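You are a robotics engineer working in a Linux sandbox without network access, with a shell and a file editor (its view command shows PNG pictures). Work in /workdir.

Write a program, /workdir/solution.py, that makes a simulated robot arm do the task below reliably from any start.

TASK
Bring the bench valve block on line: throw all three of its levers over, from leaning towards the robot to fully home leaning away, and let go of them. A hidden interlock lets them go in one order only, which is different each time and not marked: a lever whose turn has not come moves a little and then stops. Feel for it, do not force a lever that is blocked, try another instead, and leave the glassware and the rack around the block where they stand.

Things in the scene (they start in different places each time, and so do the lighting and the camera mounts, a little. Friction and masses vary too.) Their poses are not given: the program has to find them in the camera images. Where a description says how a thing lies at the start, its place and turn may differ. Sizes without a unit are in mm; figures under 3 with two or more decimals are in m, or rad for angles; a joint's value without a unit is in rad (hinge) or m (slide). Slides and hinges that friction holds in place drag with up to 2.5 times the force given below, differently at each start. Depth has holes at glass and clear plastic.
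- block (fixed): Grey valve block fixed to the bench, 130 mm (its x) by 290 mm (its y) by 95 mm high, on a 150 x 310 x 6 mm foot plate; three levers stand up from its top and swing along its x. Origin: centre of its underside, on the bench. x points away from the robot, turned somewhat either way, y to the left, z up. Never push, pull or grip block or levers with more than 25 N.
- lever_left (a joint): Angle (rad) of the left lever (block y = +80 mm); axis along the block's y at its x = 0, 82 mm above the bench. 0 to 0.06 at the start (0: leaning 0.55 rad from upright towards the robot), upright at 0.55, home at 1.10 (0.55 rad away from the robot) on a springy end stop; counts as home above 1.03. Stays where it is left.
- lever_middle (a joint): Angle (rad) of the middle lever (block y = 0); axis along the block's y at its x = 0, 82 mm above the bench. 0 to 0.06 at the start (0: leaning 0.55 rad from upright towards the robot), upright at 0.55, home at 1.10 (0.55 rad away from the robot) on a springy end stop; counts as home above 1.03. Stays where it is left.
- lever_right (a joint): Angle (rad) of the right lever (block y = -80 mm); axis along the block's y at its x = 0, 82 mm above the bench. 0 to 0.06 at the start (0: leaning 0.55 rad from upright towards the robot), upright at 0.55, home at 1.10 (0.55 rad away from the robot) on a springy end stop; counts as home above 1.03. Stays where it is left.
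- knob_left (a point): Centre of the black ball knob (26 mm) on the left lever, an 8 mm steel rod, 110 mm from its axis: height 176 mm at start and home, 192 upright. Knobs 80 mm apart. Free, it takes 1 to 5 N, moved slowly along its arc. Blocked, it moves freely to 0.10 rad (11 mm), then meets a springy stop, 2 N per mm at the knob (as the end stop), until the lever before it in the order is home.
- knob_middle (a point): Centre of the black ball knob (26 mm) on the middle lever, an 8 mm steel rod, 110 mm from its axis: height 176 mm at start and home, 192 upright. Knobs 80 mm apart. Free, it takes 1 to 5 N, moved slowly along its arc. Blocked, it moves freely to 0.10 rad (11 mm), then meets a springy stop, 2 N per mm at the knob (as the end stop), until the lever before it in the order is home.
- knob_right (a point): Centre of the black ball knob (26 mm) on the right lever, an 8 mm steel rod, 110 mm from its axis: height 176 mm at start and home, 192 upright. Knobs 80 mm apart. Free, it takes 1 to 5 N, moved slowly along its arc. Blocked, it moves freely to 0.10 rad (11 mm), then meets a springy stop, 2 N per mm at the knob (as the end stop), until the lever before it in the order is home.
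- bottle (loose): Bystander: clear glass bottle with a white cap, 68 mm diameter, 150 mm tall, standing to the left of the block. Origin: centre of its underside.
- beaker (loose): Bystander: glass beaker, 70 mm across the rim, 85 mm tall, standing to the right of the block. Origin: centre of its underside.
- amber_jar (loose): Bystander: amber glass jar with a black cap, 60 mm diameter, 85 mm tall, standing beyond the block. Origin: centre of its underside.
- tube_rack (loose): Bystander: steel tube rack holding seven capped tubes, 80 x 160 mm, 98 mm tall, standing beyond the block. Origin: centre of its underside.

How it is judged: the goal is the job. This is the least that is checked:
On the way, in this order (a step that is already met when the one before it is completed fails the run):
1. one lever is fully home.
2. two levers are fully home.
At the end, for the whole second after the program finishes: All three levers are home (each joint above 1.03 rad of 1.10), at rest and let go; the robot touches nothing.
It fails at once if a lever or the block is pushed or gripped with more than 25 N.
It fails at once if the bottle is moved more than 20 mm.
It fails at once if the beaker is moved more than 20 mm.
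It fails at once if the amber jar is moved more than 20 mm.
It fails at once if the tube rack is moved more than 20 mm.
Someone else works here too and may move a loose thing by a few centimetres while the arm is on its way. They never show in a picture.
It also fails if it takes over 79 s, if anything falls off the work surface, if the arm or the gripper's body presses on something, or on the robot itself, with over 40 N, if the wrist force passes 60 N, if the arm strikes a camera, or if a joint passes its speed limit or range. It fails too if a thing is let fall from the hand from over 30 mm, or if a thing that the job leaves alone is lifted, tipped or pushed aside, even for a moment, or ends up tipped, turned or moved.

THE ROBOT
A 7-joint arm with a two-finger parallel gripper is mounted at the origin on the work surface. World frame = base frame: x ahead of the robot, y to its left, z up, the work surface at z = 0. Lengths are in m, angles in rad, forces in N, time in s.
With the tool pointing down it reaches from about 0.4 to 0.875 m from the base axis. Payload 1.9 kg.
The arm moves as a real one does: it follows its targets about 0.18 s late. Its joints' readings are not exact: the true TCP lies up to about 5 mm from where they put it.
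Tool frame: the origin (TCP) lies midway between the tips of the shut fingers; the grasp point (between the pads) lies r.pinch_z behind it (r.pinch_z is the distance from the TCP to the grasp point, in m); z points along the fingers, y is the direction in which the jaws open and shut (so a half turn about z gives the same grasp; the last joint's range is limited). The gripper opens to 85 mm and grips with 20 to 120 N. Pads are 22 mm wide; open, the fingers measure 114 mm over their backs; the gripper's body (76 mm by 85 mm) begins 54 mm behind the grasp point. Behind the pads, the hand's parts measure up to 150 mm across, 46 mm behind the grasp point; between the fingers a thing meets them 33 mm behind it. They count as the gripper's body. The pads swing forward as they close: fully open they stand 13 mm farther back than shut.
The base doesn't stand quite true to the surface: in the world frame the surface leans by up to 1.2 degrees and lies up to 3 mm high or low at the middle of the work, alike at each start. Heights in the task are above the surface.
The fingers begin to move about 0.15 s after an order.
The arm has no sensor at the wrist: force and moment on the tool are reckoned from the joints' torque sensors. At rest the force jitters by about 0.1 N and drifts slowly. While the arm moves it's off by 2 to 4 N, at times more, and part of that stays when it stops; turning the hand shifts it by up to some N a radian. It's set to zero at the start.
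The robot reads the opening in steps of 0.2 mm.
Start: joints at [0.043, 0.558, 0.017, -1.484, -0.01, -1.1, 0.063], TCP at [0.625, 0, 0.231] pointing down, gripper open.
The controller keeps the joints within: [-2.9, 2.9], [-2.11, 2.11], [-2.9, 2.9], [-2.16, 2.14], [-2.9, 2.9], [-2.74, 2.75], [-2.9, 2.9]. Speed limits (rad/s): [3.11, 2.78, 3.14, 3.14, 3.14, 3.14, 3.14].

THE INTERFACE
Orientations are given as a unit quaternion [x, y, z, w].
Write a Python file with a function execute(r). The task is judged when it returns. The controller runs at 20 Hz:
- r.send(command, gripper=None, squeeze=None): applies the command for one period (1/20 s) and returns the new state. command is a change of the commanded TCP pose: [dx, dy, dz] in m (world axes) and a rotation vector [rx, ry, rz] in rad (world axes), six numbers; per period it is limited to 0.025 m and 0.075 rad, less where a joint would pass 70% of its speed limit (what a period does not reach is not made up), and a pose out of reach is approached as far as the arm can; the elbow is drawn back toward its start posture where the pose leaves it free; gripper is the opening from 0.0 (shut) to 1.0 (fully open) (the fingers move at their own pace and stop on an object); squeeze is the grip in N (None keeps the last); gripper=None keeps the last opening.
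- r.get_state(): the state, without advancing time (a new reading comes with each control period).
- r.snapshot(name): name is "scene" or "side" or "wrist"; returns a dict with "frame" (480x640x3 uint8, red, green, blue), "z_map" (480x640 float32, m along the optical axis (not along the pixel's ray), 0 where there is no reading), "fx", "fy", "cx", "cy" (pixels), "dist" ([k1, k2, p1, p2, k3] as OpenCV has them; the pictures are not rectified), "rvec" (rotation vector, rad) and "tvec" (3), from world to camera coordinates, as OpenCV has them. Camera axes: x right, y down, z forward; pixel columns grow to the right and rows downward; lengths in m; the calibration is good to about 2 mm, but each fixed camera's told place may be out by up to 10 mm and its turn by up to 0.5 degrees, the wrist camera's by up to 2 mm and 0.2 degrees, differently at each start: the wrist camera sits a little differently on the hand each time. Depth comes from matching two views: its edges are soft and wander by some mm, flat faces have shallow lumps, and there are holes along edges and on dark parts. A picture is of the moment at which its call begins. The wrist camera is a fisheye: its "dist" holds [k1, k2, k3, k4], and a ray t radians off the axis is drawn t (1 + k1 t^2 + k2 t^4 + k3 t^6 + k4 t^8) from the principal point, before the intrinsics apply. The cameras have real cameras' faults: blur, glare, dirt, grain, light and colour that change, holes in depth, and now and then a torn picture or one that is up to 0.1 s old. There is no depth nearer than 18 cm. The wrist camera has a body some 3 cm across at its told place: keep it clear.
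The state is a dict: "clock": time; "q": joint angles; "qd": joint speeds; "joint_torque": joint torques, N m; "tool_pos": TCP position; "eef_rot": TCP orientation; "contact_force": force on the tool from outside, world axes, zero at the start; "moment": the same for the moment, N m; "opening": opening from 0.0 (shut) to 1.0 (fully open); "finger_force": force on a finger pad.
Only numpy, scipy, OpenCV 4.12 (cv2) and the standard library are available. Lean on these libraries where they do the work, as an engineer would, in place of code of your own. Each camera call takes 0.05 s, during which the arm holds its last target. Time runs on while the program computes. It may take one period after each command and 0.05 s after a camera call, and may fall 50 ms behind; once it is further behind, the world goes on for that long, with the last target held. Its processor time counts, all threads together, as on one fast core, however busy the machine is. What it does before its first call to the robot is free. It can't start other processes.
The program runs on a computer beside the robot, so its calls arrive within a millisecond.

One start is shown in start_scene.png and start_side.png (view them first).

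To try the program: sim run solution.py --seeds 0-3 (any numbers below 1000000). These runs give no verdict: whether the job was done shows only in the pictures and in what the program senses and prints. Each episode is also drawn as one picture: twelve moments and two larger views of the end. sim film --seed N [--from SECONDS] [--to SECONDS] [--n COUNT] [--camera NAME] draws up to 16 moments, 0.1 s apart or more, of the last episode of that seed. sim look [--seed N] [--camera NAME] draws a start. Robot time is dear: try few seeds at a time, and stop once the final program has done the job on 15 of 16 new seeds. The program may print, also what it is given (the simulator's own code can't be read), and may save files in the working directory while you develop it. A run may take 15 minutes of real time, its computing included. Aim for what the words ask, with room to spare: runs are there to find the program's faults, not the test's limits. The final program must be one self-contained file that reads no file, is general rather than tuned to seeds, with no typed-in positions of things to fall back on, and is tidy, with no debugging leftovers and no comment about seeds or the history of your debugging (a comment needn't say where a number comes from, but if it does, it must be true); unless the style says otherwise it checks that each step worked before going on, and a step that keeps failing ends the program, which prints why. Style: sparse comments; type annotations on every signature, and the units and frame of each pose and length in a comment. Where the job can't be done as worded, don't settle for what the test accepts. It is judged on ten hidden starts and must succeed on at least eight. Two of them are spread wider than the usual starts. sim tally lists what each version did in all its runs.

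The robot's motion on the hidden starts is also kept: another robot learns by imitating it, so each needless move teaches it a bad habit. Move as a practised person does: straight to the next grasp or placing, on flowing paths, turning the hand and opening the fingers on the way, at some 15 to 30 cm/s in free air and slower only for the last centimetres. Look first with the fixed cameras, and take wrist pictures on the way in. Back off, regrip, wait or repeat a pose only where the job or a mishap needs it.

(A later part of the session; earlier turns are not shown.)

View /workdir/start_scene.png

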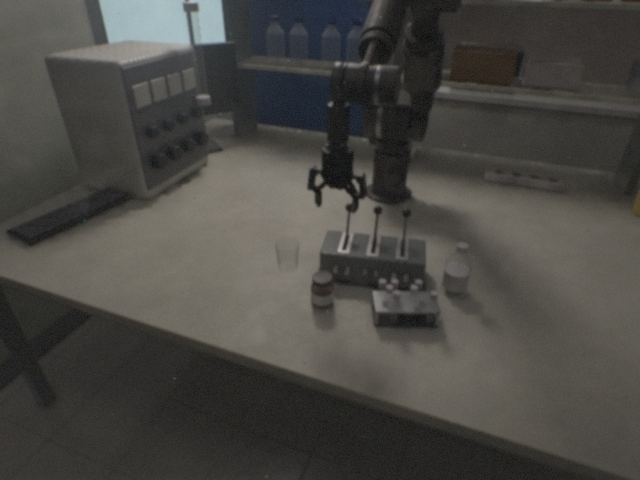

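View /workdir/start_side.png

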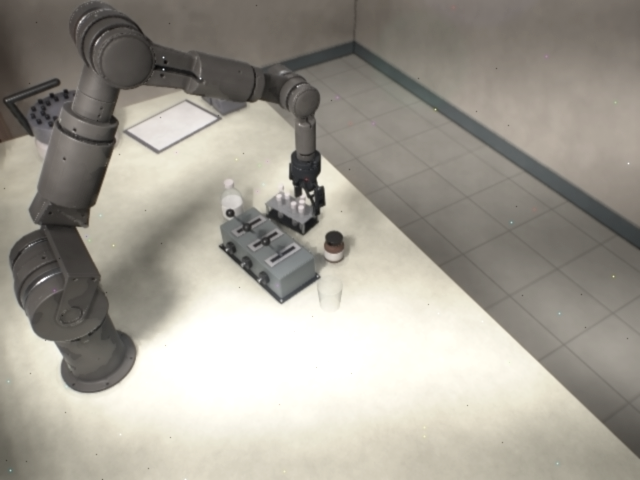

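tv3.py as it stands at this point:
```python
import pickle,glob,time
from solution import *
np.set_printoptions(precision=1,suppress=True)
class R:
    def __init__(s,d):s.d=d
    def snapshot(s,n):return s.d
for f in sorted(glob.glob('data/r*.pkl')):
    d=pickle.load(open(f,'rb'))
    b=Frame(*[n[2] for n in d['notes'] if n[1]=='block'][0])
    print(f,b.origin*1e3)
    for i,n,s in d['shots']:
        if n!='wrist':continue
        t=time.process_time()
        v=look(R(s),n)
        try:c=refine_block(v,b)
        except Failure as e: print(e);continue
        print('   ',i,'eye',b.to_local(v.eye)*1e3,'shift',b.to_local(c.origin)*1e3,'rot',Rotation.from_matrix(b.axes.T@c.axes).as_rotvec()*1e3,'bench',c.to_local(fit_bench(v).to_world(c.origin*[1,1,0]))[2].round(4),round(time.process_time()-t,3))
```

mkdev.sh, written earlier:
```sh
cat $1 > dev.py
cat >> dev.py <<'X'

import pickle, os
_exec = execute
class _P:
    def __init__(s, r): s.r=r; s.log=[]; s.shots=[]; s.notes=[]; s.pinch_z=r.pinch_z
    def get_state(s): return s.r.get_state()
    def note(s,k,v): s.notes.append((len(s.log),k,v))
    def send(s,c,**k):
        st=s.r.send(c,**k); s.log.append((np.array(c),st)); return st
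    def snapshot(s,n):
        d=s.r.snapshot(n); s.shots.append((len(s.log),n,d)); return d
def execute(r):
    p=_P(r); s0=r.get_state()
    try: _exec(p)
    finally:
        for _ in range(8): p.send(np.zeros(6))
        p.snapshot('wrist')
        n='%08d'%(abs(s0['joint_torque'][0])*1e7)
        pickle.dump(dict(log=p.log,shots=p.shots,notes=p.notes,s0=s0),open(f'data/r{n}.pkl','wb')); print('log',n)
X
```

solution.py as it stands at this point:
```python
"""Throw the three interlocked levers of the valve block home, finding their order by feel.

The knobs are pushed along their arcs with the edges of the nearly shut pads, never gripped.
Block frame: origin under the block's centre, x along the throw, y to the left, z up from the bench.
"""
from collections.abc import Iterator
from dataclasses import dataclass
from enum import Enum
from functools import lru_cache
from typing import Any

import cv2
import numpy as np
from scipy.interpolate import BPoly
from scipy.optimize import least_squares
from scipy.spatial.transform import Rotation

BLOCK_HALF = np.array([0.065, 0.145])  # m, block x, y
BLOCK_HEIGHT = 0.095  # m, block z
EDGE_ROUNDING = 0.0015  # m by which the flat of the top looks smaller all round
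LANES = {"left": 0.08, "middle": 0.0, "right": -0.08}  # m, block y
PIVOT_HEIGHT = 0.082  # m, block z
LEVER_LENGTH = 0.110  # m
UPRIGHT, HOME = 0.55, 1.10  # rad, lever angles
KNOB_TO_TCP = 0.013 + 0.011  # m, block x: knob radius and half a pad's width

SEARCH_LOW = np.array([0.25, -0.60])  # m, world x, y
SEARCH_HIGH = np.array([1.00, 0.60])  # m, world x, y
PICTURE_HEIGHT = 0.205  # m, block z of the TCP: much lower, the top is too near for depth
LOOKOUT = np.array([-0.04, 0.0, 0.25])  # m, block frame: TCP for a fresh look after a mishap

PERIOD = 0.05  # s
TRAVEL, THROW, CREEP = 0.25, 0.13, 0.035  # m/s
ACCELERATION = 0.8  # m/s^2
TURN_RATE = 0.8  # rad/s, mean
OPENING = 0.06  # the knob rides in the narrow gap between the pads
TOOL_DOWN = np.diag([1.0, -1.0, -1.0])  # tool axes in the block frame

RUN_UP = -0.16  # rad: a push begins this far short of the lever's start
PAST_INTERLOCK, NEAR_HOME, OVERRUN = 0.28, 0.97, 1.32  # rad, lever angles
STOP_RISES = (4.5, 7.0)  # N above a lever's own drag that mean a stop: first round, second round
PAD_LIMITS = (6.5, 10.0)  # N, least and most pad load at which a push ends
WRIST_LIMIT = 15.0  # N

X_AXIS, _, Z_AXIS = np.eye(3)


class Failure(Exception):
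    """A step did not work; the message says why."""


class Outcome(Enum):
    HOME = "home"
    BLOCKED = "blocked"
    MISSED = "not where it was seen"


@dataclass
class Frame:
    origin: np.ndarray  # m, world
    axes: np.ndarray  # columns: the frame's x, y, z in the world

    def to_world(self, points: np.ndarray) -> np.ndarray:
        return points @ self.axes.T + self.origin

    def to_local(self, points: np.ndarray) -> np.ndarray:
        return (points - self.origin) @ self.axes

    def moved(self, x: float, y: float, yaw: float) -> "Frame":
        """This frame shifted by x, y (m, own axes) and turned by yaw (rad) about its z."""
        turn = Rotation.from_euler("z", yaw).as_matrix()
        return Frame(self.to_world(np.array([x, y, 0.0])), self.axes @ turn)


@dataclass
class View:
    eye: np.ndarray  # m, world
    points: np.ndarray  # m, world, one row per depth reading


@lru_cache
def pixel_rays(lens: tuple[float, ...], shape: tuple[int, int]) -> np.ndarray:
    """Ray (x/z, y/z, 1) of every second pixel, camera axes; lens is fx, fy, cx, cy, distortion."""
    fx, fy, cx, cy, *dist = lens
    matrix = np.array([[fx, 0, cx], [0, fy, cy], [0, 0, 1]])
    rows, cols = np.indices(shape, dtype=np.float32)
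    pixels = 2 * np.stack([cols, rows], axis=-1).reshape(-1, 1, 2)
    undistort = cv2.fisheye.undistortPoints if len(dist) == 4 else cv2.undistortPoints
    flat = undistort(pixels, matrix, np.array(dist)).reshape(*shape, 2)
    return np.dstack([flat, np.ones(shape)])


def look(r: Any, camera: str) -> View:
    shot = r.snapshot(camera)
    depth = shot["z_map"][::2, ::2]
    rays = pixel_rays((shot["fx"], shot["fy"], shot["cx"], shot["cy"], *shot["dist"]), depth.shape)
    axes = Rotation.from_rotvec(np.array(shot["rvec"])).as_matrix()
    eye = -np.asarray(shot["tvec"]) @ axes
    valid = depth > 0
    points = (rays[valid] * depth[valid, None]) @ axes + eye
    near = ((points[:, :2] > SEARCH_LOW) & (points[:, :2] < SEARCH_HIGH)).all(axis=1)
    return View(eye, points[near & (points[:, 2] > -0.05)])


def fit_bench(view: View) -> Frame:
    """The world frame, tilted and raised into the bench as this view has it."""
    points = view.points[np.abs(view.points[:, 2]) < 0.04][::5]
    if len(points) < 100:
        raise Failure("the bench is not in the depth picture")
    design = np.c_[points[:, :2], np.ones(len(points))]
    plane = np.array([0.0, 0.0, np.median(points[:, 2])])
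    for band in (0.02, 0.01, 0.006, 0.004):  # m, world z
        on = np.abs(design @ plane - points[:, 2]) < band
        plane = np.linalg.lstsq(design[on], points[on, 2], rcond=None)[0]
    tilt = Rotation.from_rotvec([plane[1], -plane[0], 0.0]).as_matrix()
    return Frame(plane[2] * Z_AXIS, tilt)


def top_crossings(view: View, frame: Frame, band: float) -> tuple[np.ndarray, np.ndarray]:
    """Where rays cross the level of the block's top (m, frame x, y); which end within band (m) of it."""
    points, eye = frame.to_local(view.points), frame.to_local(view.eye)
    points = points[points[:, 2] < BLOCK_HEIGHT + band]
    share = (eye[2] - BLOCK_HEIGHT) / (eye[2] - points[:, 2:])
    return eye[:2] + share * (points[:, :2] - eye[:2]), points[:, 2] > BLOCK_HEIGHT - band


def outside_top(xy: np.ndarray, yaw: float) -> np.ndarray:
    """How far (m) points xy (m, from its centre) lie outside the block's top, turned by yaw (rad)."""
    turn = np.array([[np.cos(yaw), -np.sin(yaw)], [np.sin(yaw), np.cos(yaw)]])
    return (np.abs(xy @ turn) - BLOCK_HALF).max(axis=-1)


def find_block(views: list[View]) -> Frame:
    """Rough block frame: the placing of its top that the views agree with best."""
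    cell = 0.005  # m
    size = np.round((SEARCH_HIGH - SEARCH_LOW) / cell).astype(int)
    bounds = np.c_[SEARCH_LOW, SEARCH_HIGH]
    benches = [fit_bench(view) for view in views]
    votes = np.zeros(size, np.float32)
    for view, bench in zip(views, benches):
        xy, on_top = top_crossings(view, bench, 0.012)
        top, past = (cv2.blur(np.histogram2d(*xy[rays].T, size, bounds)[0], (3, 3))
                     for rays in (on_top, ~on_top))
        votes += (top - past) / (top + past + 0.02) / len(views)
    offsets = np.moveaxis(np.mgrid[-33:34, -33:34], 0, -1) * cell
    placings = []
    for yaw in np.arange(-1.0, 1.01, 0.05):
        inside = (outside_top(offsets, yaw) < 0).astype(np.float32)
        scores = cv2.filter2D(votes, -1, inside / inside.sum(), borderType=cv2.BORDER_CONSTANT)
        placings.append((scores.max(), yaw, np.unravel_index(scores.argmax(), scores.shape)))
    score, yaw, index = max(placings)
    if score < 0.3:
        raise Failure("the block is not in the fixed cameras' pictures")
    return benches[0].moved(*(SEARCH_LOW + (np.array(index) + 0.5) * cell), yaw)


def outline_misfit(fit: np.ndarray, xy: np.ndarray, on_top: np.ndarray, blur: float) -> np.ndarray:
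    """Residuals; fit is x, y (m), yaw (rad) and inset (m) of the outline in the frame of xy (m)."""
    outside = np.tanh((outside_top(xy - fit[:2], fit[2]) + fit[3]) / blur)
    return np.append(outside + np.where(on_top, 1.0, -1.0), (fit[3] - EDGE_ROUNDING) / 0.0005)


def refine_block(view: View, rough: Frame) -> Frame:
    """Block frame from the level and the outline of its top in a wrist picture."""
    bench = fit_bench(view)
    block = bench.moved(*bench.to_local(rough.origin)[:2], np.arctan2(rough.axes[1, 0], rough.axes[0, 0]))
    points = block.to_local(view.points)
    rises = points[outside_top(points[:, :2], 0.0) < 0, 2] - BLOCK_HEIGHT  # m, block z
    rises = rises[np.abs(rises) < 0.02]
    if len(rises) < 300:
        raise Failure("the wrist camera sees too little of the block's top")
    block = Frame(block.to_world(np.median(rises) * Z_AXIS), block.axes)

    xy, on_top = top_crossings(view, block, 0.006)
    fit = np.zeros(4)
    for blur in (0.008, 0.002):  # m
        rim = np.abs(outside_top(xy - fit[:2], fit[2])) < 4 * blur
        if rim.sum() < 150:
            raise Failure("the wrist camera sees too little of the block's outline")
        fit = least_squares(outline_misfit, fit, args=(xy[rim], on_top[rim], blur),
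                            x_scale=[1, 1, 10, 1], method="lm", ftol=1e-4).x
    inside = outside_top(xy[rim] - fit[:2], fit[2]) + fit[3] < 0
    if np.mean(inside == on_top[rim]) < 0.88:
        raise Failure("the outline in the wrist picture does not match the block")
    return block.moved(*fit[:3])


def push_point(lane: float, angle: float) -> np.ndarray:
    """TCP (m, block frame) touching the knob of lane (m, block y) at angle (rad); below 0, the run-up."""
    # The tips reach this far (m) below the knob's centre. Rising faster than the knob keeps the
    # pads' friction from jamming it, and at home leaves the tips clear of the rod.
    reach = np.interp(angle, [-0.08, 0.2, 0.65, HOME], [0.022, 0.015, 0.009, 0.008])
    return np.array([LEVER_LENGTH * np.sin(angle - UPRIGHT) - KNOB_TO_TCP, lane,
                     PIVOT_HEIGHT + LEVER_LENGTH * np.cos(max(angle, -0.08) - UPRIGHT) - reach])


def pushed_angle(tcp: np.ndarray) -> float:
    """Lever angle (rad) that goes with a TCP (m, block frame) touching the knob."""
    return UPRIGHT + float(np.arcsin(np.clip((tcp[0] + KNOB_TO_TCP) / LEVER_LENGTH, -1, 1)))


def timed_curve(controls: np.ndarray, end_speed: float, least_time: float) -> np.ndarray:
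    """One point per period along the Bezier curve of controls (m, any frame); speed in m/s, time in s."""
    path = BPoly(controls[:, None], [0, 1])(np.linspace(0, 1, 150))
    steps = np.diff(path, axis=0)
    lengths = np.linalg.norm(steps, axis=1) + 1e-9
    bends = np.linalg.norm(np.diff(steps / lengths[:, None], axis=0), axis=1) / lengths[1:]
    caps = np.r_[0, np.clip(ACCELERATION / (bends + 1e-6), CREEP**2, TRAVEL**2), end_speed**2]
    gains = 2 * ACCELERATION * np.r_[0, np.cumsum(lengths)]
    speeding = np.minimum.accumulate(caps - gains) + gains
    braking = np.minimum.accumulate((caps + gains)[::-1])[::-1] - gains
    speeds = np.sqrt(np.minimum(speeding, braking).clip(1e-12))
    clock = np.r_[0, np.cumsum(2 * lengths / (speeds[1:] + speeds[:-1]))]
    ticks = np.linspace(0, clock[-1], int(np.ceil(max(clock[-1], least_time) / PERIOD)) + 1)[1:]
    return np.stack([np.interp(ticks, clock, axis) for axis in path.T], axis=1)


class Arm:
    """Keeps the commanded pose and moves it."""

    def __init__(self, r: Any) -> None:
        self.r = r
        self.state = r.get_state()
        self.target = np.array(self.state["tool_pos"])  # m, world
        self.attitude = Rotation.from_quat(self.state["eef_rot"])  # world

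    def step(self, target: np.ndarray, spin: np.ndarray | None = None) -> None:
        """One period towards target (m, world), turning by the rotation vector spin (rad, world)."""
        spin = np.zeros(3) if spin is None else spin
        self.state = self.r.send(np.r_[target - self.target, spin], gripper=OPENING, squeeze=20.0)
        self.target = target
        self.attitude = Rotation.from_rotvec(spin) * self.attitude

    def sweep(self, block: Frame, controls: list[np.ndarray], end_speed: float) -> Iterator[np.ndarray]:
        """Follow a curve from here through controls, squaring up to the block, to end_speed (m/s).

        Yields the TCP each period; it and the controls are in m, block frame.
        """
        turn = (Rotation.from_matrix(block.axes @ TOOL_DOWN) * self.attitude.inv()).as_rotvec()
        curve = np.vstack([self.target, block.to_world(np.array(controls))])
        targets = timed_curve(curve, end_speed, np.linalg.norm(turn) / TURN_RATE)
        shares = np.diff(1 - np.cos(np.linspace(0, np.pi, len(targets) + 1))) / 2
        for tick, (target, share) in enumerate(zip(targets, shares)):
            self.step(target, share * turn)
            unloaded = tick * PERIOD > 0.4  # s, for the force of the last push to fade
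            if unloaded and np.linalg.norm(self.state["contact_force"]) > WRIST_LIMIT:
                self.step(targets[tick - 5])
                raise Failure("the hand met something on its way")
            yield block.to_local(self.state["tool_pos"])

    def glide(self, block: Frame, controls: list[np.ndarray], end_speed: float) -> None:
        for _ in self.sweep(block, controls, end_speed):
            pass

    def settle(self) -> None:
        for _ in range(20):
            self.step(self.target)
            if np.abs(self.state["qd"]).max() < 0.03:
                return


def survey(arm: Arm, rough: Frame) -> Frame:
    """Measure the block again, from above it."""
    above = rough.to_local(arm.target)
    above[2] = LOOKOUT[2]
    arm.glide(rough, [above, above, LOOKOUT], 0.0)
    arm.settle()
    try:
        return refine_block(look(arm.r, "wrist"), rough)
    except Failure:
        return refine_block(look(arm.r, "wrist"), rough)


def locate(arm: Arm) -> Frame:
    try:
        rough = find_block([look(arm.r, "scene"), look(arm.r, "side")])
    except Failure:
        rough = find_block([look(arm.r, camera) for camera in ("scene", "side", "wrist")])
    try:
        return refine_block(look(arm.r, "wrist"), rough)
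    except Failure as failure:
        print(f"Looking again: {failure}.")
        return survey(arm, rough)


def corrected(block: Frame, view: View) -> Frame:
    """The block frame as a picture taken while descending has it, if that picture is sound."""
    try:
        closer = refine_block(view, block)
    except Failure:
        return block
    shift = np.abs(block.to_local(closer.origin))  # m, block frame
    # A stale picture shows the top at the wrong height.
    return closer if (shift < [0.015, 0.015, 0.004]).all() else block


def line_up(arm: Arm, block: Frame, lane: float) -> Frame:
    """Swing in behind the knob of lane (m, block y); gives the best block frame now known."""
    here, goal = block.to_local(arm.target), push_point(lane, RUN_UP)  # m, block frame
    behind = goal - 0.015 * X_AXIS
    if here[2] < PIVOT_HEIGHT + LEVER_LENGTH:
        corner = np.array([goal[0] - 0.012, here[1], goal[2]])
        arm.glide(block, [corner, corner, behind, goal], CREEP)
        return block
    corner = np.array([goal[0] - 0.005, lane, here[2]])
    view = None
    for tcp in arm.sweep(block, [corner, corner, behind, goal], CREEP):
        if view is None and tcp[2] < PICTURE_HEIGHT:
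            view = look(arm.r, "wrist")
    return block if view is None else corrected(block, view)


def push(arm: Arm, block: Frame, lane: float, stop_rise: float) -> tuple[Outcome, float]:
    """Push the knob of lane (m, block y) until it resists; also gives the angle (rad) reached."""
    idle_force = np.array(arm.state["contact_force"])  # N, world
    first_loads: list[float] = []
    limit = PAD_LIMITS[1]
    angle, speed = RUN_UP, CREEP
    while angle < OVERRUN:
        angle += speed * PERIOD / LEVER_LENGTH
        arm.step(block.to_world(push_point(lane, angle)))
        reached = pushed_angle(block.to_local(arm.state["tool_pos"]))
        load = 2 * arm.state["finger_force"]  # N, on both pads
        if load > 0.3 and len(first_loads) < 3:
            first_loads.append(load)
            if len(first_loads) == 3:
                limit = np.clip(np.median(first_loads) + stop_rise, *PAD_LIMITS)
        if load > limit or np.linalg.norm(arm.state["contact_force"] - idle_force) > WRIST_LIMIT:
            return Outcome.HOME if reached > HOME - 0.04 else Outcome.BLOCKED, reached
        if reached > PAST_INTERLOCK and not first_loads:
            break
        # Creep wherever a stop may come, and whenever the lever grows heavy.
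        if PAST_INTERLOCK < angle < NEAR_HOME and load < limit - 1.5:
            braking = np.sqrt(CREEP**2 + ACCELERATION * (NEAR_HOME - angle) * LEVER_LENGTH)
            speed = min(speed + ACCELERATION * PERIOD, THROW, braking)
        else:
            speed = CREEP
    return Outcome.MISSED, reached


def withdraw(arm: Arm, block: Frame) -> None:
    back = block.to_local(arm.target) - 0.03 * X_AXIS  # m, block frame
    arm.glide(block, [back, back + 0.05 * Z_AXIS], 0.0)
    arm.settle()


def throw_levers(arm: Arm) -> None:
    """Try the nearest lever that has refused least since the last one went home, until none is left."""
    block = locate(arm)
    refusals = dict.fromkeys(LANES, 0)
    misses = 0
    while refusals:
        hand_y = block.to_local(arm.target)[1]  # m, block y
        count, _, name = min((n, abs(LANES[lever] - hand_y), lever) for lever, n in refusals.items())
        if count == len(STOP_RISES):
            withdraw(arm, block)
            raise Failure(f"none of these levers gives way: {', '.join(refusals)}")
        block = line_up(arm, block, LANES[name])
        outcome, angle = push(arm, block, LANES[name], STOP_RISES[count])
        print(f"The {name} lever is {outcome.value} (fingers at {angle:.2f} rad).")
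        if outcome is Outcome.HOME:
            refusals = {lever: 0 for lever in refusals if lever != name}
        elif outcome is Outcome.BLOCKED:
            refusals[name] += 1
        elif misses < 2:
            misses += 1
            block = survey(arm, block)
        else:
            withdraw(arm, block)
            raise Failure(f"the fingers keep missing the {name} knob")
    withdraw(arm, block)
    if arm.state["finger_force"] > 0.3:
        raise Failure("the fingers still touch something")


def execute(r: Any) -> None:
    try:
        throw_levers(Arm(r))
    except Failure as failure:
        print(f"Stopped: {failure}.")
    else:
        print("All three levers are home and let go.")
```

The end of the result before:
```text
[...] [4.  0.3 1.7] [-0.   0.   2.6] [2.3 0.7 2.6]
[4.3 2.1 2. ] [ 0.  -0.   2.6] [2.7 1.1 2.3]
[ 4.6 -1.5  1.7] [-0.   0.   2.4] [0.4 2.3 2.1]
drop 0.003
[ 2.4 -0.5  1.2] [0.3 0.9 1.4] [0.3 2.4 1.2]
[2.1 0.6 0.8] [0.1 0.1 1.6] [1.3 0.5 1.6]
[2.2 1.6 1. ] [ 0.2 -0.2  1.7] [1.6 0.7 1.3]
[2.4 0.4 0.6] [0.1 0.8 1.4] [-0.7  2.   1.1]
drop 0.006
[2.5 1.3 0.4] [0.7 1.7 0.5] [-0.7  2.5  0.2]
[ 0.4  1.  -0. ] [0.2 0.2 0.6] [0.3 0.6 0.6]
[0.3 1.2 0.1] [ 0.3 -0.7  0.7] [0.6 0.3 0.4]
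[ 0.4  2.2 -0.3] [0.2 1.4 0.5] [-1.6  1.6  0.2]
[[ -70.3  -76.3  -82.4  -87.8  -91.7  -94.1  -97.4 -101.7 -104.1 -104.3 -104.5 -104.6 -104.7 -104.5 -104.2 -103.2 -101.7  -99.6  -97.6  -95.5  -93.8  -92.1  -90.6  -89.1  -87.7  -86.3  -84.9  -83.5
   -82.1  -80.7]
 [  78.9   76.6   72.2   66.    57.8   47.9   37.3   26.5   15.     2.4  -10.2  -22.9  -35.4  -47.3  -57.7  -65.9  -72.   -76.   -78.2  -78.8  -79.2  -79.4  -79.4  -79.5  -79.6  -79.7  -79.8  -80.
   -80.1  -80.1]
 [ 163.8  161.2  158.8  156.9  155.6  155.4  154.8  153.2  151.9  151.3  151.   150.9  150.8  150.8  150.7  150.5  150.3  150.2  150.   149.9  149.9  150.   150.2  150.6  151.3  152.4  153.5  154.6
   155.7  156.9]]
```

```bash
cd /workdir; python3 - <<'E'
s=open('solution.py').read()
def rep(a,b):
    global s
    assert s.count(a)==1,a
    s=s.replace(a,b)
rep("EDGE_ROUNDING = 0.0015  # m by which the flat of the top looks smaller all round\n","")
rep('''    """Where rays cross the level of the block's top (m, frame x, y); which end within band (m) of it."""
''','''    """Where rays cross a level band (m) under the block's top (m, frame x, y), and which end above it.

    That level lies below the top's rounded edge, so the outline is the same from every side.
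    """
    level = BLOCK_HEIGHT - band  # m, frame z
''')
rep("(eye[2] - BLOCK_HEIGHT) /","(eye[2] - level) /")
rep("points[:, 2] > BLOCK_HEIGHT - band","points[:, 2] > level")
rep('''    """Residuals; fit is x, y (m), yaw (rad) and inset (m) of the outline in the frame of xy (m)."""
    outside = np.tanh((outside_top(xy - fit[:2], fit[2]) + fit[3]) / blur)
    return np.append(outside + np.where(on_top, 1.0, -1.0), (fit[3] - EDGE_ROUNDING) / 0.0005)
''','''    """Residuals; fit is the outline's x, y (m) and yaw (rad) in the frame of xy (m); blur in m."""
    return np.tanh(outside_top(xy - fit[:2], fit[2]) / blur) + np.where(on_top, 1.0, -1.0)
''')
rep("np.zeros(4)","np.zeros(3)");rep("[1, 1, 10, 1]","[1, 1, 10]");rep(" + fit[3] < 0"," < 0");rep("*fit[:3]","*fit")
rep('''STOP_RISES = (4.5, 7.0)  # N above a lever's own drag that mean a stop: first round, second round
PAD_LIMITS = (6.5, 10.0)  # N, least and most pad load at which a push ends
''','''STOP_LOADS = (6.5, 10.0)  # N on the pads that mean a stop: first try, second try
TOUCH_LOAD = 0.3  # N on the pads
''')
rep("TOOL_DOWN = np.diag([1.0, -1.0, -1.0])  # tool axes in the block frame\n","TOOL_DOWN = np.diag([1.0, -1.0, -1.0])  # tool axes in the block frame\nINNER_REACH = 0.42  # m from the base axis: nearer in, the hand leans\nHAND_LENGTH = 0.3  # m, roughly, from the TCP to the wrist\n")
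rep("RUN_UP = -0.16 ","SWING = 0.015  # m, block x: room for turning in, behind the run-up\nRUN_UP = -0.16 ")
rep("behind = goal - 0.015 * X_AXIS","behind = goal - SWING * X_AXIS")
rep('''def timed_curve''','''def hand_attitude(block: Frame) -> Rotation:
    """Tool orientation (world): down and square to the block, the wrist leaning out if it is near."""
    turning_points = np.array([push_point(lane, RUN_UP) - SWING * X_AXIS for lane in LANES.values()])
    nearest = np.linalg.norm(block.to_world(turning_points)[:, :2], axis=1).min()  # m from the base axis
    lean = np.clip((INNER_REACH - nearest) / HAND_LENGTH, 0.0, 0.16)  # rad, about block y
    return Rotation.from_matrix(block.axes @ Rotation.from_euler("y", lean).as_matrix() @ TOOL_DOWN)


def timed_curve''')
rep("(Rotation.from_matrix(block.axes @ TOOL_DOWN) * self","(hand_attitude(block) * self")
a=s.index("def push(");b=s.index("def withdraw")
s=s[:a]+'''def push(arm: Arm, block: Frame, lane: float, stop_load: float) -> tuple[Outcome, float]:
    """Push the knob of lane (m, block y) until it resists with stop_load (N); gives the angle (rad) too."""
    idle_force = np.array(arm.state["contact_force"])  # N, world
    angle, speed, touched = RUN_UP, CREEP, False
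    while angle < OVERRUN:
        angle += speed * PERIOD / LEVER_LENGTH
        arm.step(block.to_world(push_point(lane, angle)))
        reached = pushed_angle(block.to_local(arm.state["tool_pos"]))
        load = arm.pad_load()
        touched |= load > TOUCH_LOAD
        mid_throw = PAST_INTERLOCK < reached < NEAR_HOME
        if (load > (STOP_LOADS[-1] if mid_throw else stop_load)
                or np.linalg.norm(arm.state["contact_force"] - idle_force) > WRIST_LIMIT):
            arm.step(block.to_world(push_point(lane, angle - EASE_OFF)))
            return Outcome.HOME if reached > HOME - 0.04 else Outcome.BLOCKED, reached
        if mid_throw and not touched:
            break
        # Creep wherever a stop may come, and whenever the lever grows heavy.
        if PAST_INTERLOCK < angle < NEAR_HOME and load < stop_load - 1.5:
            braking = np.sqrt(CREEP**2 + ACCELERATION * (NEAR_HOME - angle) * LEVER_LENGTH)
            speed = min(speed + ACCELERATION * PERIOD, THROW, braking)
        else:
            speed = CREEP
    return Outcome.MISSED, reached


'''+s[b:]
rep("STOP_LOADS = (6.5","EASE_OFF = 0.05  # rad given back at once on meeting a stop\nSTOP_LOADS = (6.5")
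s=s.replace("STOP_RISES","STOP_LOADS")
rep('''arm.state["finger_force"] > 0.3''','arm.pad_load() > TOUCH_LOAD')
rep('''    def step(self''','''    def pad_load(self) -> float:
        """Force (N) on the two pads together."""
        return 2 * float(self.state["finger_force"])

    def step(self''')
open('solution.py','w').write(s)
E
mv data/r*.pkl old/
sh mkdev.sh solution.py; sim run dev.py --seeds 8-10 | tee out.txt
sed -i 's/^INNER_REACH = 0.42/INNER_REACH = 0.62/' dev.py; sim run dev.py --seeds 6 | tee -a out.txt
python3 an.py $(awk '$1=="log"{print $2}' out.txt); python3 tv3.py
```

View /workdir/t.png

```text
seed 8: ran (20.31 s, 0.06 s of it while the program computed)
  peaks (forces smoothed over 0.04 s; joint_speed as a share of its limit): {'wrist_N': 18.65, 'joint_speed': 0.2}
  printed:
    block [ 0.453  0.22  -0.002] 0.58
    block [ 0.45   0.22  -0.001] 0.58
    The right lever is blocked (fingers at 0.20 rad).
    The middle lever is home (fingers at 1.15 rad).
    The left lever is blocked (fingers at 0.17 rad).
    The right lever is home (fingers at 1.15 rad).
    The left lever is home (fingers at 1.13 rad).
    All three levers are home and let go.
    log 03383807
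seed 9: ran (15.36 s, 0.06 s of it while the program computed)
  peaks (forces smoothed over 0.04 s; joint_speed as a share of its limit): {'wrist_N': 11.57, 'joint_speed': 0.2}
  printed:
    block [ 0.53  -0.084  0.   ] 0.2
    block [ 0.531 -0.087  0.002] 0.2
    The left lever is home (fingers at 1.15 rad).
    The middle lever is home (fingers at 1.15 rad).
    The right lever is home (fingers at 1.16 rad).
    All three levers are home and let go.
    log 03247914
seed 10: ran (17.85 s, 0.05 s of it while the program computed)
  peaks (forces smoothed over 0.04 s; joint_speed as a share of its limit): {'wrist_N': 14.7, 'joint_speed': 0.23}
  printed:
    block [ 0.682 -0.002  0.   ] -0.24
    block [ 0.682 -0.002  0.   ] -0.24
    The middle lever is home (fingers at 1.17 rad).
    The left lever is blocked (fingers at 0.20 rad).
    The right lever is home (fingers at 1.20 rad).
    The left lever is home (fingers at 1.17 rad).
    All three levers are home and let go.
    log 03336282
seed 8 drawn, picture: /workdir/pics/film_21_8.png
seed 9 drawn, picture: /workdir/pics/film_21_9.png
seed 10 drawn, picture: /workdir/pics/film_21_10.png
3 run
seed 6: ran (19.95 s)
  peaks (forces smoothed over 0.04 s; joint_speed as a share of its limit): {'wrist_N': 22.09, 'joint_speed': 0.21}
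  printed:
    block [ 0.537 -0.098  0.001] 0.15
    block [ 0.538 -0.099  0.002] 0.15
    The left lever is blocked (fingers at 0.17 rad).
    The middle lever is home (fingers at 1.14 rad).
    The left lever is blocked (fingers at 0.17 rad).
    The right lever is home (fingers at 1.15 rad).
    The left lever is home (fingers at 1.14 rad).
    All three levers are home and let go.
    log 03338319
seed 6 drawn, picture: /workdir/pics/film_22_6.png
1 run
03383807 minq4 -2.08 rmin 0.396 maxspin 0.031
  -0.08 BLOCKED transit 1.50s clear 15 F 2.9; touch at [-79.2  -0.8 158.8] [1.4 1.4 1.4 1.4 1.6 1.9 2.5 3.2 3.9 4.7 5.6 6.4 6.9 7.7 9.1 6.9 5.3 7.5]
  0.0 HOME transit 0.90s clear 12 F 4.9; touch at [-80.6  -0.1 157.3] [1.2 1.3 1.3 1.3 1.4 1.5 1.5 1.5 1.5 1.5 1.5 1.5 1.5 1.5 1.5 1.5 1.5 1.6 1.6 1.7 1.7 1.8 2.2 3.9 4.3 4.2 2.7 2.4 2.1 2.  1.9 1.9 2.  2.1 2.2 2.1 2.  1.9 2.3 3.7 4.8 6.3 7.  9.7 7.6 7.7 7.7 6.9]
  0.08 BLOCKED transit 1.20s clear 15 F 4.4; touch at [-82.   -0.2 155.8] [ 1.8  1.8  1.9  1.9  1.9  2.   1.9  3.   4.   4.8  5.6  6.5  7.4  7.9  9.2  9.2  9.3 10.1]
  -0.08 HOME transit 1.15s clear 15 F 4.1; touch at [-68.3  -0.3 166.9] [1.6 1.6 1.6 1.6 1.6 1.6 1.6 1.9 2.2 2.2 1.9 1.8 1.9 2.  2.8 3.7 4.1 4.2 2.6 2.4 2.3 2.2 2.1 2.  2.  2.2 2.3 2.3 2.3 2.1 1.9 1.8 4.3 5.6 7.1 8.3 8.4 8.1 7.6 6.1]
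  0.08 HOME transit 1.45s clear 26 F 4.7; touch at [-70.    2.3 166.1] [1.9 1.9 1.8 1.9 2.1 2.3 2.4 2.4 2.5 2.4 2.2 2.1 2.1 2.1 2.2 2.5 2.5 2.7 2.8 2.8 2.7 2.7 2.5 2.4 2.3 2.4 2.6 2.8 2.9 2.9 2.7 2.5 5.4 6.4 7.3 8.2 9.  8.6 8.5 8.4]
03247914 minq4 -2.08 rmin 0.417 maxspin 0.011
  0.08 HOME transit 1.45s clear 15 F 2.5; touch at [-77.6  -0.  160.1] [1.5 1.5 1.6 1.6 1.7 1.7 1.7 1.7 1.7 1.7 1.7 1.8 1.8 1.9 1.9 2.  2.2 2.2 2.3 2.5 2.9 2.7 2.7 2.6 2.4 2.3 2.3 2.2 2.  1.9 2.2 2.6 2.8 2.9 2.7 2.5 2.2 3.5 5.  6.4 6.9 8.1 8.5 8.1 8.2 8. ]
  0.0 HOME transit 1.20s clear 19 F 2.5; touch at [-80.2  -2.4 158.3] [1.4 1.8 1.9 1.8 1.8 1.8 2.4 2.5 2.3 2.  2.  2.  2.  2.  2.2 2.7 3.  3.2 3.4 3.7 3.9 3.6 3.7 3.5 3.2 3.  2.7 2.5 2.4 2.3 2.3 2.3 2.6 2.8 2.9 2.8 2.6 2.4 2.1 4.4 5.6 6.8 7.9 8.4 8.3 8.2 7.4]
  -0.08 HOME transit 1.20s clear 18 F 2.6; touch at [-76.8  -1.2 160.5] [0.5 2.3 2.4 2.5 2.7 2.2 2.3 2.2 2.2 2.2 2.2 2.3 2.3 2.7 3.1 3.4 3.9 4.4 4.2 4.  4.1 3.9 3.6 3.3 3.1 2.9 2.7 2.6 2.6 2.6 3.  3.1 3.1 3.  2.8 2.5 2.3 2.3 5.2 6.  7.6 8.3 8.8 8.4 8.2 8.3]
03336282 minq4 -1.73 rmin 0.573 maxspin 0.022
  0.0 HOME transit 0.85s clear 17 F 2.2; touch at [-74.3   0.2 162.4] [0.9 1.2 1.2 1.4 1.3 1.3 1.3 1.3 1.3 1.3 1.3 1.3 1.4 1.4 1.4 1.5 1.7 2.  2.2 2.4 2.2 2.1 2.  1.8 1.7 1.6 1.6 1.5 1.5 1.9 2.2 2.2 2.1 1.9 1.6 1.4 2.3 3.6 4.8 6.5 7.5 7.5 6.7 6.5 4.4]
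  0.08 BLOCKED transit 1.20s clear 20 F 2.5; touch at [-79.4   1.3 158.8] [1.3 1.4 1.4 1.4 1.4 1.4 1.4 1.7 2.9 3.8 4.7 5.7 6.7 8.  9.2 9.3 9.3 8.9]
  -0.08 HOME transit 1.15s clear 11 F 2.6; touch at [-77.5  -1.7 160.2] [1.4 1.2 1.2 1.7 1.9 1.8 1.8 1.5 1.5 1.4 1.4 1.4 1.4 1.5 1.4 1.4 1.4 1.5 1.8 2.2 2.3 3.2 3.1 3.  2.2 1.8 1.7 1.6 1.5 1.5 1.5 1.9 2.1 2.1 1.9 1.7 1.4 1.2 1.2 2.6 4.1 5.3 6.5 7.9 8.3 8.9 7.9 7.8 5.7]
  0.08 HOME transit 1.45s clear 27 F 2.1; touch at [-66.4   0.1 168. ] [1.3 1.3 1.3 1.3 1.3 1.3 1.3 1.4 1.4 1.5 1.5 1.6 1.9 2.  2.3 2.2 2.1 1.9 1.8 1.7 1.6 1.5 1.5 1.5 2.  2.3 2.3 2.2 2.  1.8 1.5 2.5 4.2 5.4 6.6 7.3 8.  7.1 7.1 5.6]
03338319 minq4 -1.98 rmin 0.427 maxspin 0.012
  0.08 BLOCKED transit 1.40s clear 16 F 3.3; touch at [-83.6  -0.2 154.8] [1.4 1.5 1.5 1.5 1.5 1.5 1.6 1.9 2.6 3.4 4.2 5.  5.9 6.7 7.6 8.7 9.3 9.5 9.6]
  0.0 HOME transit 0.85s clear 16 F 3.1; touch at [-79.2  -0.6 158.8] [1.6 1.7 1.7 1.7 1.9 1.9 1.9 2.  2.  2.  2.  2.  2.  2.  2.  2.  2.  2.1 2.2 2.3 2.3 2.8 3.8 4.3 4.7 4.8 4.3 3.9 3.6 3.2 2.8 2.9 2.7 2.6 2.4 2.3 2.2 2.2 3.1 5.1 6.6 7.7 7.7 7.6 7.6 5.3]
  0.08 BLOCKED transit 1.20s clear 25 F 2.7; touch at [-70.    0.1 165.7] [ 2.7  3.6  4.8  5.7  6.7  7.4  8.8  8.9  8.9 10.1]
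  -0.08 HOME transit 1.15s clear 14 F 3.3; touch at [-80.7   0.  157.3] [1.3 1.2 1.2 1.2 1.2 1.4 1.4 1.4 1.4 1.5 1.5 1.5 1.6 1.6 1.6 1.7 1.7 1.5 1.5 1.5 1.5 1.6 1.7 3.4 4.1 4.7 2.8 2.3 2.1 1.9 1.8 1.8 1.7 1.9 2.  2.  2.  1.8 1.7 1.4 3.1 5.4 7.  7.9 8.2 7.8 7.7 5.5]
  0.08 HOME transit 1.45s clear 24 F 3.2; touch at [-69.5   0.  165.9] [1.9 1.6 1.6 1.6 1.6 1.6 1.6 1.7 1.7 1.8 1.9 2.1 2.5 2.7 2.6 2.7 2.8 2.8 3.  2.8 2.6 2.4 2.3 2.2 2.2 2.2 2.2 2.4 2.7 2.7 2.6 2.5 2.4 6.1 6.9 7.8 9.6 8.8 8.8 8.5]
data/r03247914.pkl [530. -84.   0.]
    0 eye [181.8  33.6 371.8] shift [-0.1 -0.  -0.2] rot [ 0.  -0.  -0.7] bench 0.0027 0.023
    25 eye [-13.   61.5 342. ] shift [-0.  -3.   1.5] rot [-0.5 -0.4 -2.5] bench 0.0026 0.024
    275 eye [ 87.3 -97.3 354.8] shift [ 1.  -0.6  0.8] rot [-2.4 -0.2 -0.7] bench 0.0026 0.018
data/r03336282.pkl [681.5  -1.9   0.3]
    0 eye [ 21.2  -6.8 373.6] shift [-0.  -0.  -0.1] rot [-0.  -0.  -0.1] bench 0.0025 0.016
    14 eye [-26.   -7.8 344.9] shift [ 0.1 -0.2  0.1] rot [ 0.4 -0.4 -1.8] bench 0.0025 0.016
    325 eye [ 81.2  65.3 357.1] shift [-0.7  0.1 -1. ] rot [ 1.   0.3 -3.3] bench 0.0026 0.017
data/r03338319.pkl [537.  -97.8   1.1]
    0 eye [173.6  59.2 371. ] shift [0.  0.  0.1] rot [ 0.  -0.   0.1] bench 0.0028 0.016
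    24 eye [ -1.   63.  335.4] shift [ 0.4 -1.6  1.1] rot [-1.6  0.  -1.7] bench 0.0026 0.022
    368 eye [100.6  65.  347. ] shift [ 0.3 -1.1  0.5] rot [-1.3  0.1  0. ] bench 0.0026 0.02
data/r03383807.pkl [452.7 220.2  -1.8]
    0 eye [  78.4 -332.2  372.3] shift [ 0.   0.  -0.1] rot [0.  0.  0.3] bench 0.0031 0.014
    26 eye [ -13.6 -113.9  339.3] shift [-2.2  0.8  1.2] rot [ 0.8 -0.6 -0.9] bench 0.0026 0.022
    374 eye [ 91.6  66.6 351.3] shift [-4.2  1.9  0.5] rot [ 3.9 -0.3  0.8] bench 0.0027 0.021
```

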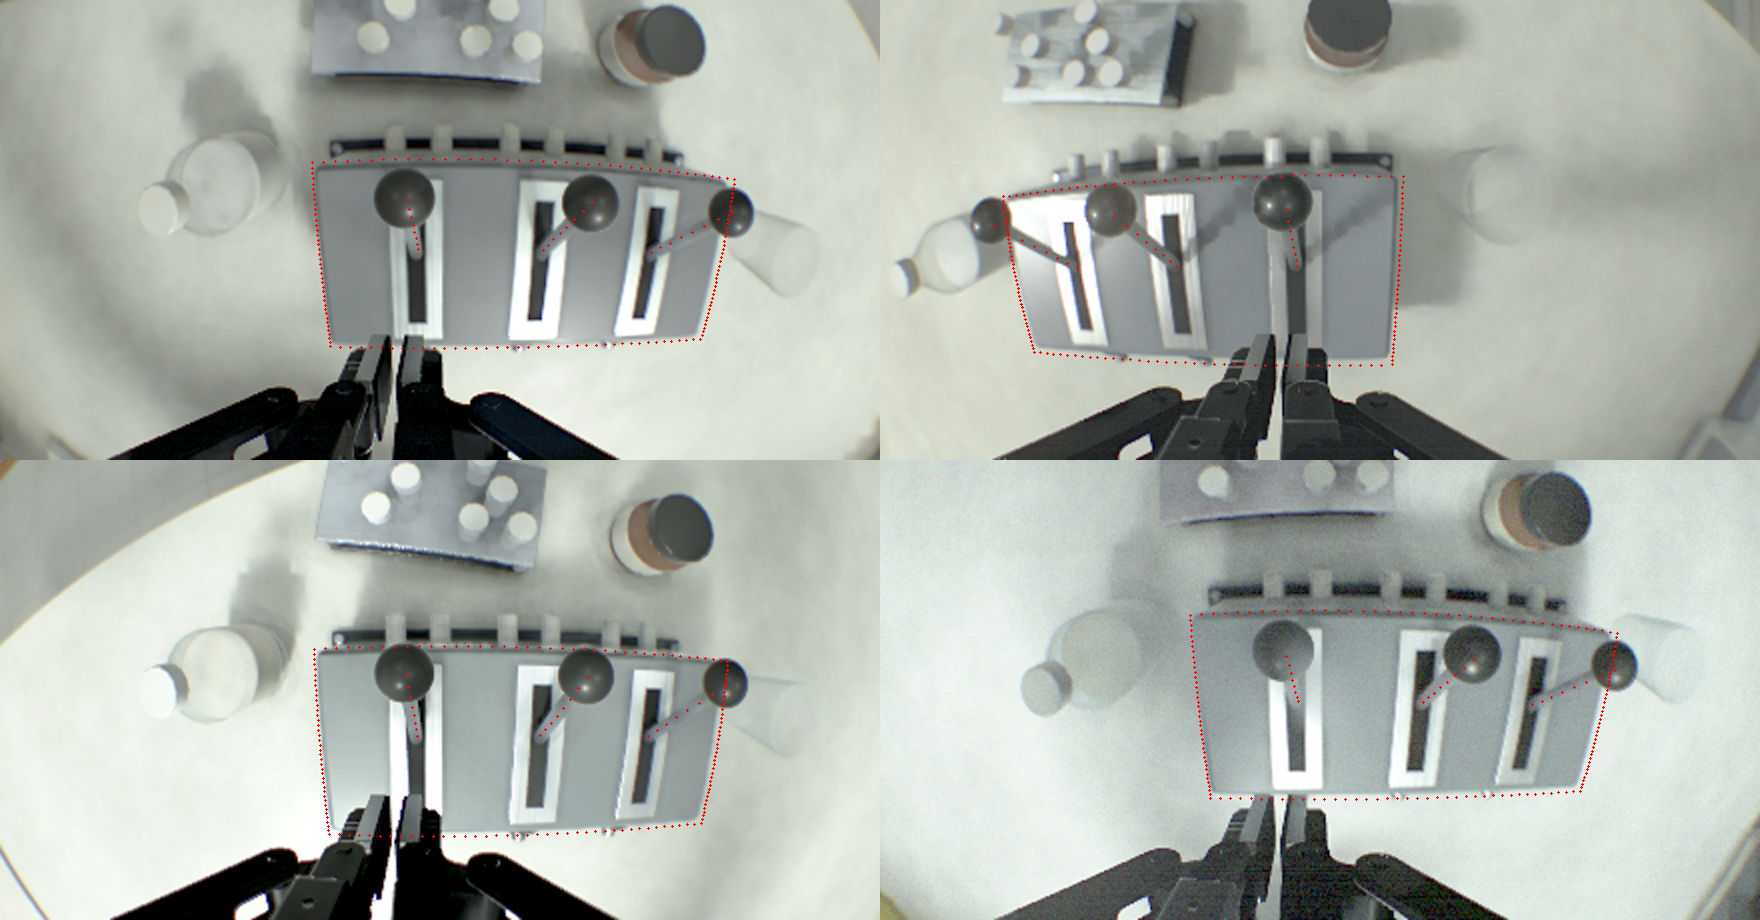

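```bash
cd /workdir; cat > pk.py <<'E'
import pickle,sys,numpy as np
np.set_printoptions(formatter={'float':lambda x:'%6.1f'%x},linewidth=200)
for n in sys.argv[1:]:
    d=pickle.load(open(f'data/r{n}.pkl','rb'))
    o,A=[n[2] for n in d['notes'] if n[1]=='block'][-1]
    T=d['s0']['tool_pos']+np.cumsum([c[:3] for c,s in d['log']],0);L=[s for c,s in d['log']]
    F=np.array([s['contact_force']@A for s in L]);m=np.linalg.norm(F,axis=1);k=m.argmax()
    print(n,[(x[2],m[x[0]-3:x[0]+8].max().round(1)) for x in d['notes'] if x[1]=='leave'])
    for i in range(k-12,k+5): print(i,(T[i]-o)@A*1e3,(L[i]['tool_pos']-o)@A*1e3,F[i],m[i].round(1),round(2*L[i]['finger_force'],1))
E
python3 pk.py 03338319 03383807 03336282
```

```text
03338319 [('BLOCKED', np.float64(19.5)), ('HOME', np.float64(13.0)), ('BLOCKED', np.float64(22.1)), ('HOME', np.float64(12.2)), ('HOME', np.float64(14.2))]
169 [ -67.6   80.0  166.5] [ -72.7   79.9  163.6] [  -1.3    0.8    0.2] 1.6 0.0
170 [ -66.0   80.0  167.6] [ -71.1   80.0  164.7] [  -1.5    0.5    0.4] 1.6 0.0
171 [ -64.4   80.0  168.7] [ -70.0   80.1  165.7] [  -5.5   -0.3   -2.8] 6.1 2.7
172 [ -62.8   80.0  169.7] [ -69.0   80.2  166.7] [  -6.8   -0.9   -2.4] 7.3 3.6
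173 [ -61.1   80.0  170.6] [ -67.7   80.3  167.6] [  -7.0   -1.3   -4.0] 8.1 4.8
174 [ -59.5   80.0  171.4] [ -66.3   80.4  168.6] [  -7.7    0.9   -4.6] 9.1 5.7
175 [ -57.8   80.0  172.2] [ -65.0   80.5  169.6] [  -9.1    0.1   -5.4] 10.5 6.7
176 [ -63.0   80.0  169.6] [ -63.7   80.6  170.4] [  -9.7   -0.8   -6.8] 11.9 7.4
177 [ -64.0   80.0  169.1] [ -62.6   80.7  170.9] [ -10.5   -2.4   -6.4] 12.5 8.8
178 [ -66.5   80.0  167.9] [ -62.6   80.7  170.9] [ -11.0   -2.2   -5.1] 12.4 8.9
179 [ -70.8   79.9  165.9] [ -62.6   80.7  170.9] [ -11.2   -2.4   -5.4] 12.6 8.9
180 [ -76.9   79.6  163.1] [ -62.6   80.6  170.7] [ -11.3   -2.4   -2.2] 11.8 10.1
181 [ -84.2   78.2  159.8] [ -63.5   80.7  169.5] [ -12.4   -4.2   17.8] 22.1 16.2
182 [ -89.8   75.4  157.2] [ -67.0   81.1  167.3] [ -10.7   -5.4   17.3] 21.0 13.8
183 [ -94.3   71.1  155.1] [ -69.8   81.0  164.2] [  -0.1    0.7   -0.7] 1.0 0.1
184 [ -98.0   64.7  153.4] [ -74.1   80.5  161.3] [  -1.5   -0.6   -0.4] 1.7 0.0
185 [-101.0   55.8  152.0] [ -79.9   79.6  158.7] [  -1.6    1.2   -0.1] 2.0 0.0
03383807 [('BLOCKED', np.float64(13.2)), ('HOME', np.float64(12.1)), ('BLOCKED', np.float64(19.1)), ('HOME', np.float64(11.2)), ('HOME', np.float64(12.1))]
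175 [ -67.6   80.0  166.5] [ -72.9   81.3  163.6] [   0.8   -2.9   -2.0] 3.7 1.9
176 [ -66.0   80.0  167.6] [ -71.4   81.6  164.9] [  -0.6   -3.2   -3.1] 4.5 3.0
177 [ -64.4   80.0  168.7] [ -70.2   81.8  166.1] [  -1.8   -2.4   -3.8] 4.8 4.0
178 [ -62.8   80.0  169.7] [ -68.9   82.0  167.1] [  -3.9   -2.8   -4.1] 6.3 4.8
179 [ -61.1   80.0  170.6] [ -67.6   82.2  168.0] [  -4.3   -2.8   -5.5] 7.5 5.6
180 [ -59.5   80.0  171.4] [ -66.4   82.5  168.9] [  -5.1   -3.2   -5.8] 8.4 6.5
181 [ -57.8   80.0  172.2] [ -65.2   82.6  169.8] [  -5.8   -3.7   -5.6] 8.9 7.4
182 [ -63.0   80.0  169.6] [ -64.0   82.6  170.6] [  -6.4   -1.5   -7.3] 9.8 7.9
183 [ -64.0   80.0  169.1] [ -62.8   82.6  171.1] [  -7.9   -0.4   -6.4] 10.2 9.2
184 [ -66.5   80.0  167.9] [ -62.8   82.6  171.1] [  -8.3   -0.3   -5.6] 10.0 9.2
185 [ -70.8   79.9  165.9] [ -62.8   82.6  171.1] [  -8.3   -0.1   -6.0] 10.2 9.3
186 [ -76.9   79.6  163.1] [ -62.8   82.6  171.0] [  -8.4   -0.5   -3.8] 9.3 10.1
187 [ -84.2   78.2  159.8] [ -63.6   82.4  169.8] [  -9.5    0.5   16.5] 19.1 14.7
188 [ -89.8   75.4  157.2] [ -66.9   82.0  167.6] [  -5.6   -1.0   13.2] 14.4 9.6
189 [ -94.3   71.1  155.1] [ -70.0   81.2  164.7] [   3.1   -0.9    0.8] 3.3 0.4
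190 [ -98.0   64.7  153.4] [ -74.5   79.8  161.9] [   3.1   -0.1    0.6] 3.2 0.0
191 [-101.0   55.8  152.0] [ -80.7   77.4  159.4] [   3.3    0.2    0.1] 3.3 0.0
03336282 [('HOME', np.float64(10.8)), ('BLOCKED', np.float64(17.8)), ('HOME', np.float64(13.9)), ('HOME', np.float64(11.5))]
119 [ -64.4   80.0  168.7] [ -69.7   80.3  165.8] [  -3.4    2.1   -1.7] 4.3 1.4
120 [ -62.8   80.0  169.7] [ -68.0   80.2  166.9] [  -2.7    0.7   -1.3] 3.0 1.7
121 [ -61.1   80.0  170.6] [ -66.6   80.1  167.9] [  -3.5    1.0   -2.3] 4.4 2.9
122 [ -59.5   80.0  171.4] [ -65.4   80.0  168.8] [  -5.4    1.9   -3.2] 6.5 3.8
123 [ -57.8   80.0  172.2] [ -64.0   80.0  169.6] [  -5.8    1.7   -4.8] 7.7 4.7
124 [ -56.1   80.0  172.9] [ -62.6   80.0  170.4] [  -7.1    0.6   -5.2] 8.9 5.7
125 [ -54.4   80.0  173.6] [ -61.3   80.0  171.1] [  -7.2    0.5   -5.7] 9.2 6.7
126 [ -59.7   80.0  171.3] [ -60.0   80.1  171.6] [  -8.0    0.7   -6.4] 10.3 8.0
127 [ -60.8   80.0  170.8] [ -59.0   80.1  172.0] [  -9.5   -0.1   -4.8] 10.7 9.2
128 [ -63.3   80.0  169.6] [ -58.9   80.1  171.9] [ -10.3   -0.2   -3.7] 10.9 9.3
129 [ -67.7   79.9  167.6] [ -58.9   80.1  171.9] [ -10.3    0.1   -3.4] 10.9 9.3
130 [ -73.9   79.6  164.7] [ -58.9   80.1  171.7] [  -9.2    0.2    0.4] 9.2 8.9
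131 [ -81.6   78.4  161.1] [ -60.0   79.8  170.3] [ -11.6    0.5   13.5] 17.8 12.0
132 [ -87.9   75.8  158.2] [ -63.0   79.7  167.9] [  -5.9   -1.8    7.0] 9.3 6.2
133 [ -92.7   71.7  155.9] [ -67.1   79.9  164.9] [  -0.0    0.3    0.5] 0.6 0.0
134 [ -96.8   65.7  154.0] [ -72.4   78.7  162.0] [  -0.4    0.6   -0.0] 0.7 0.0
135 [-100.1   57.1  152.5] [ -77.9   75.9  159.5] [  -1.4    1.0   -0.5] 1.7 0.0
```

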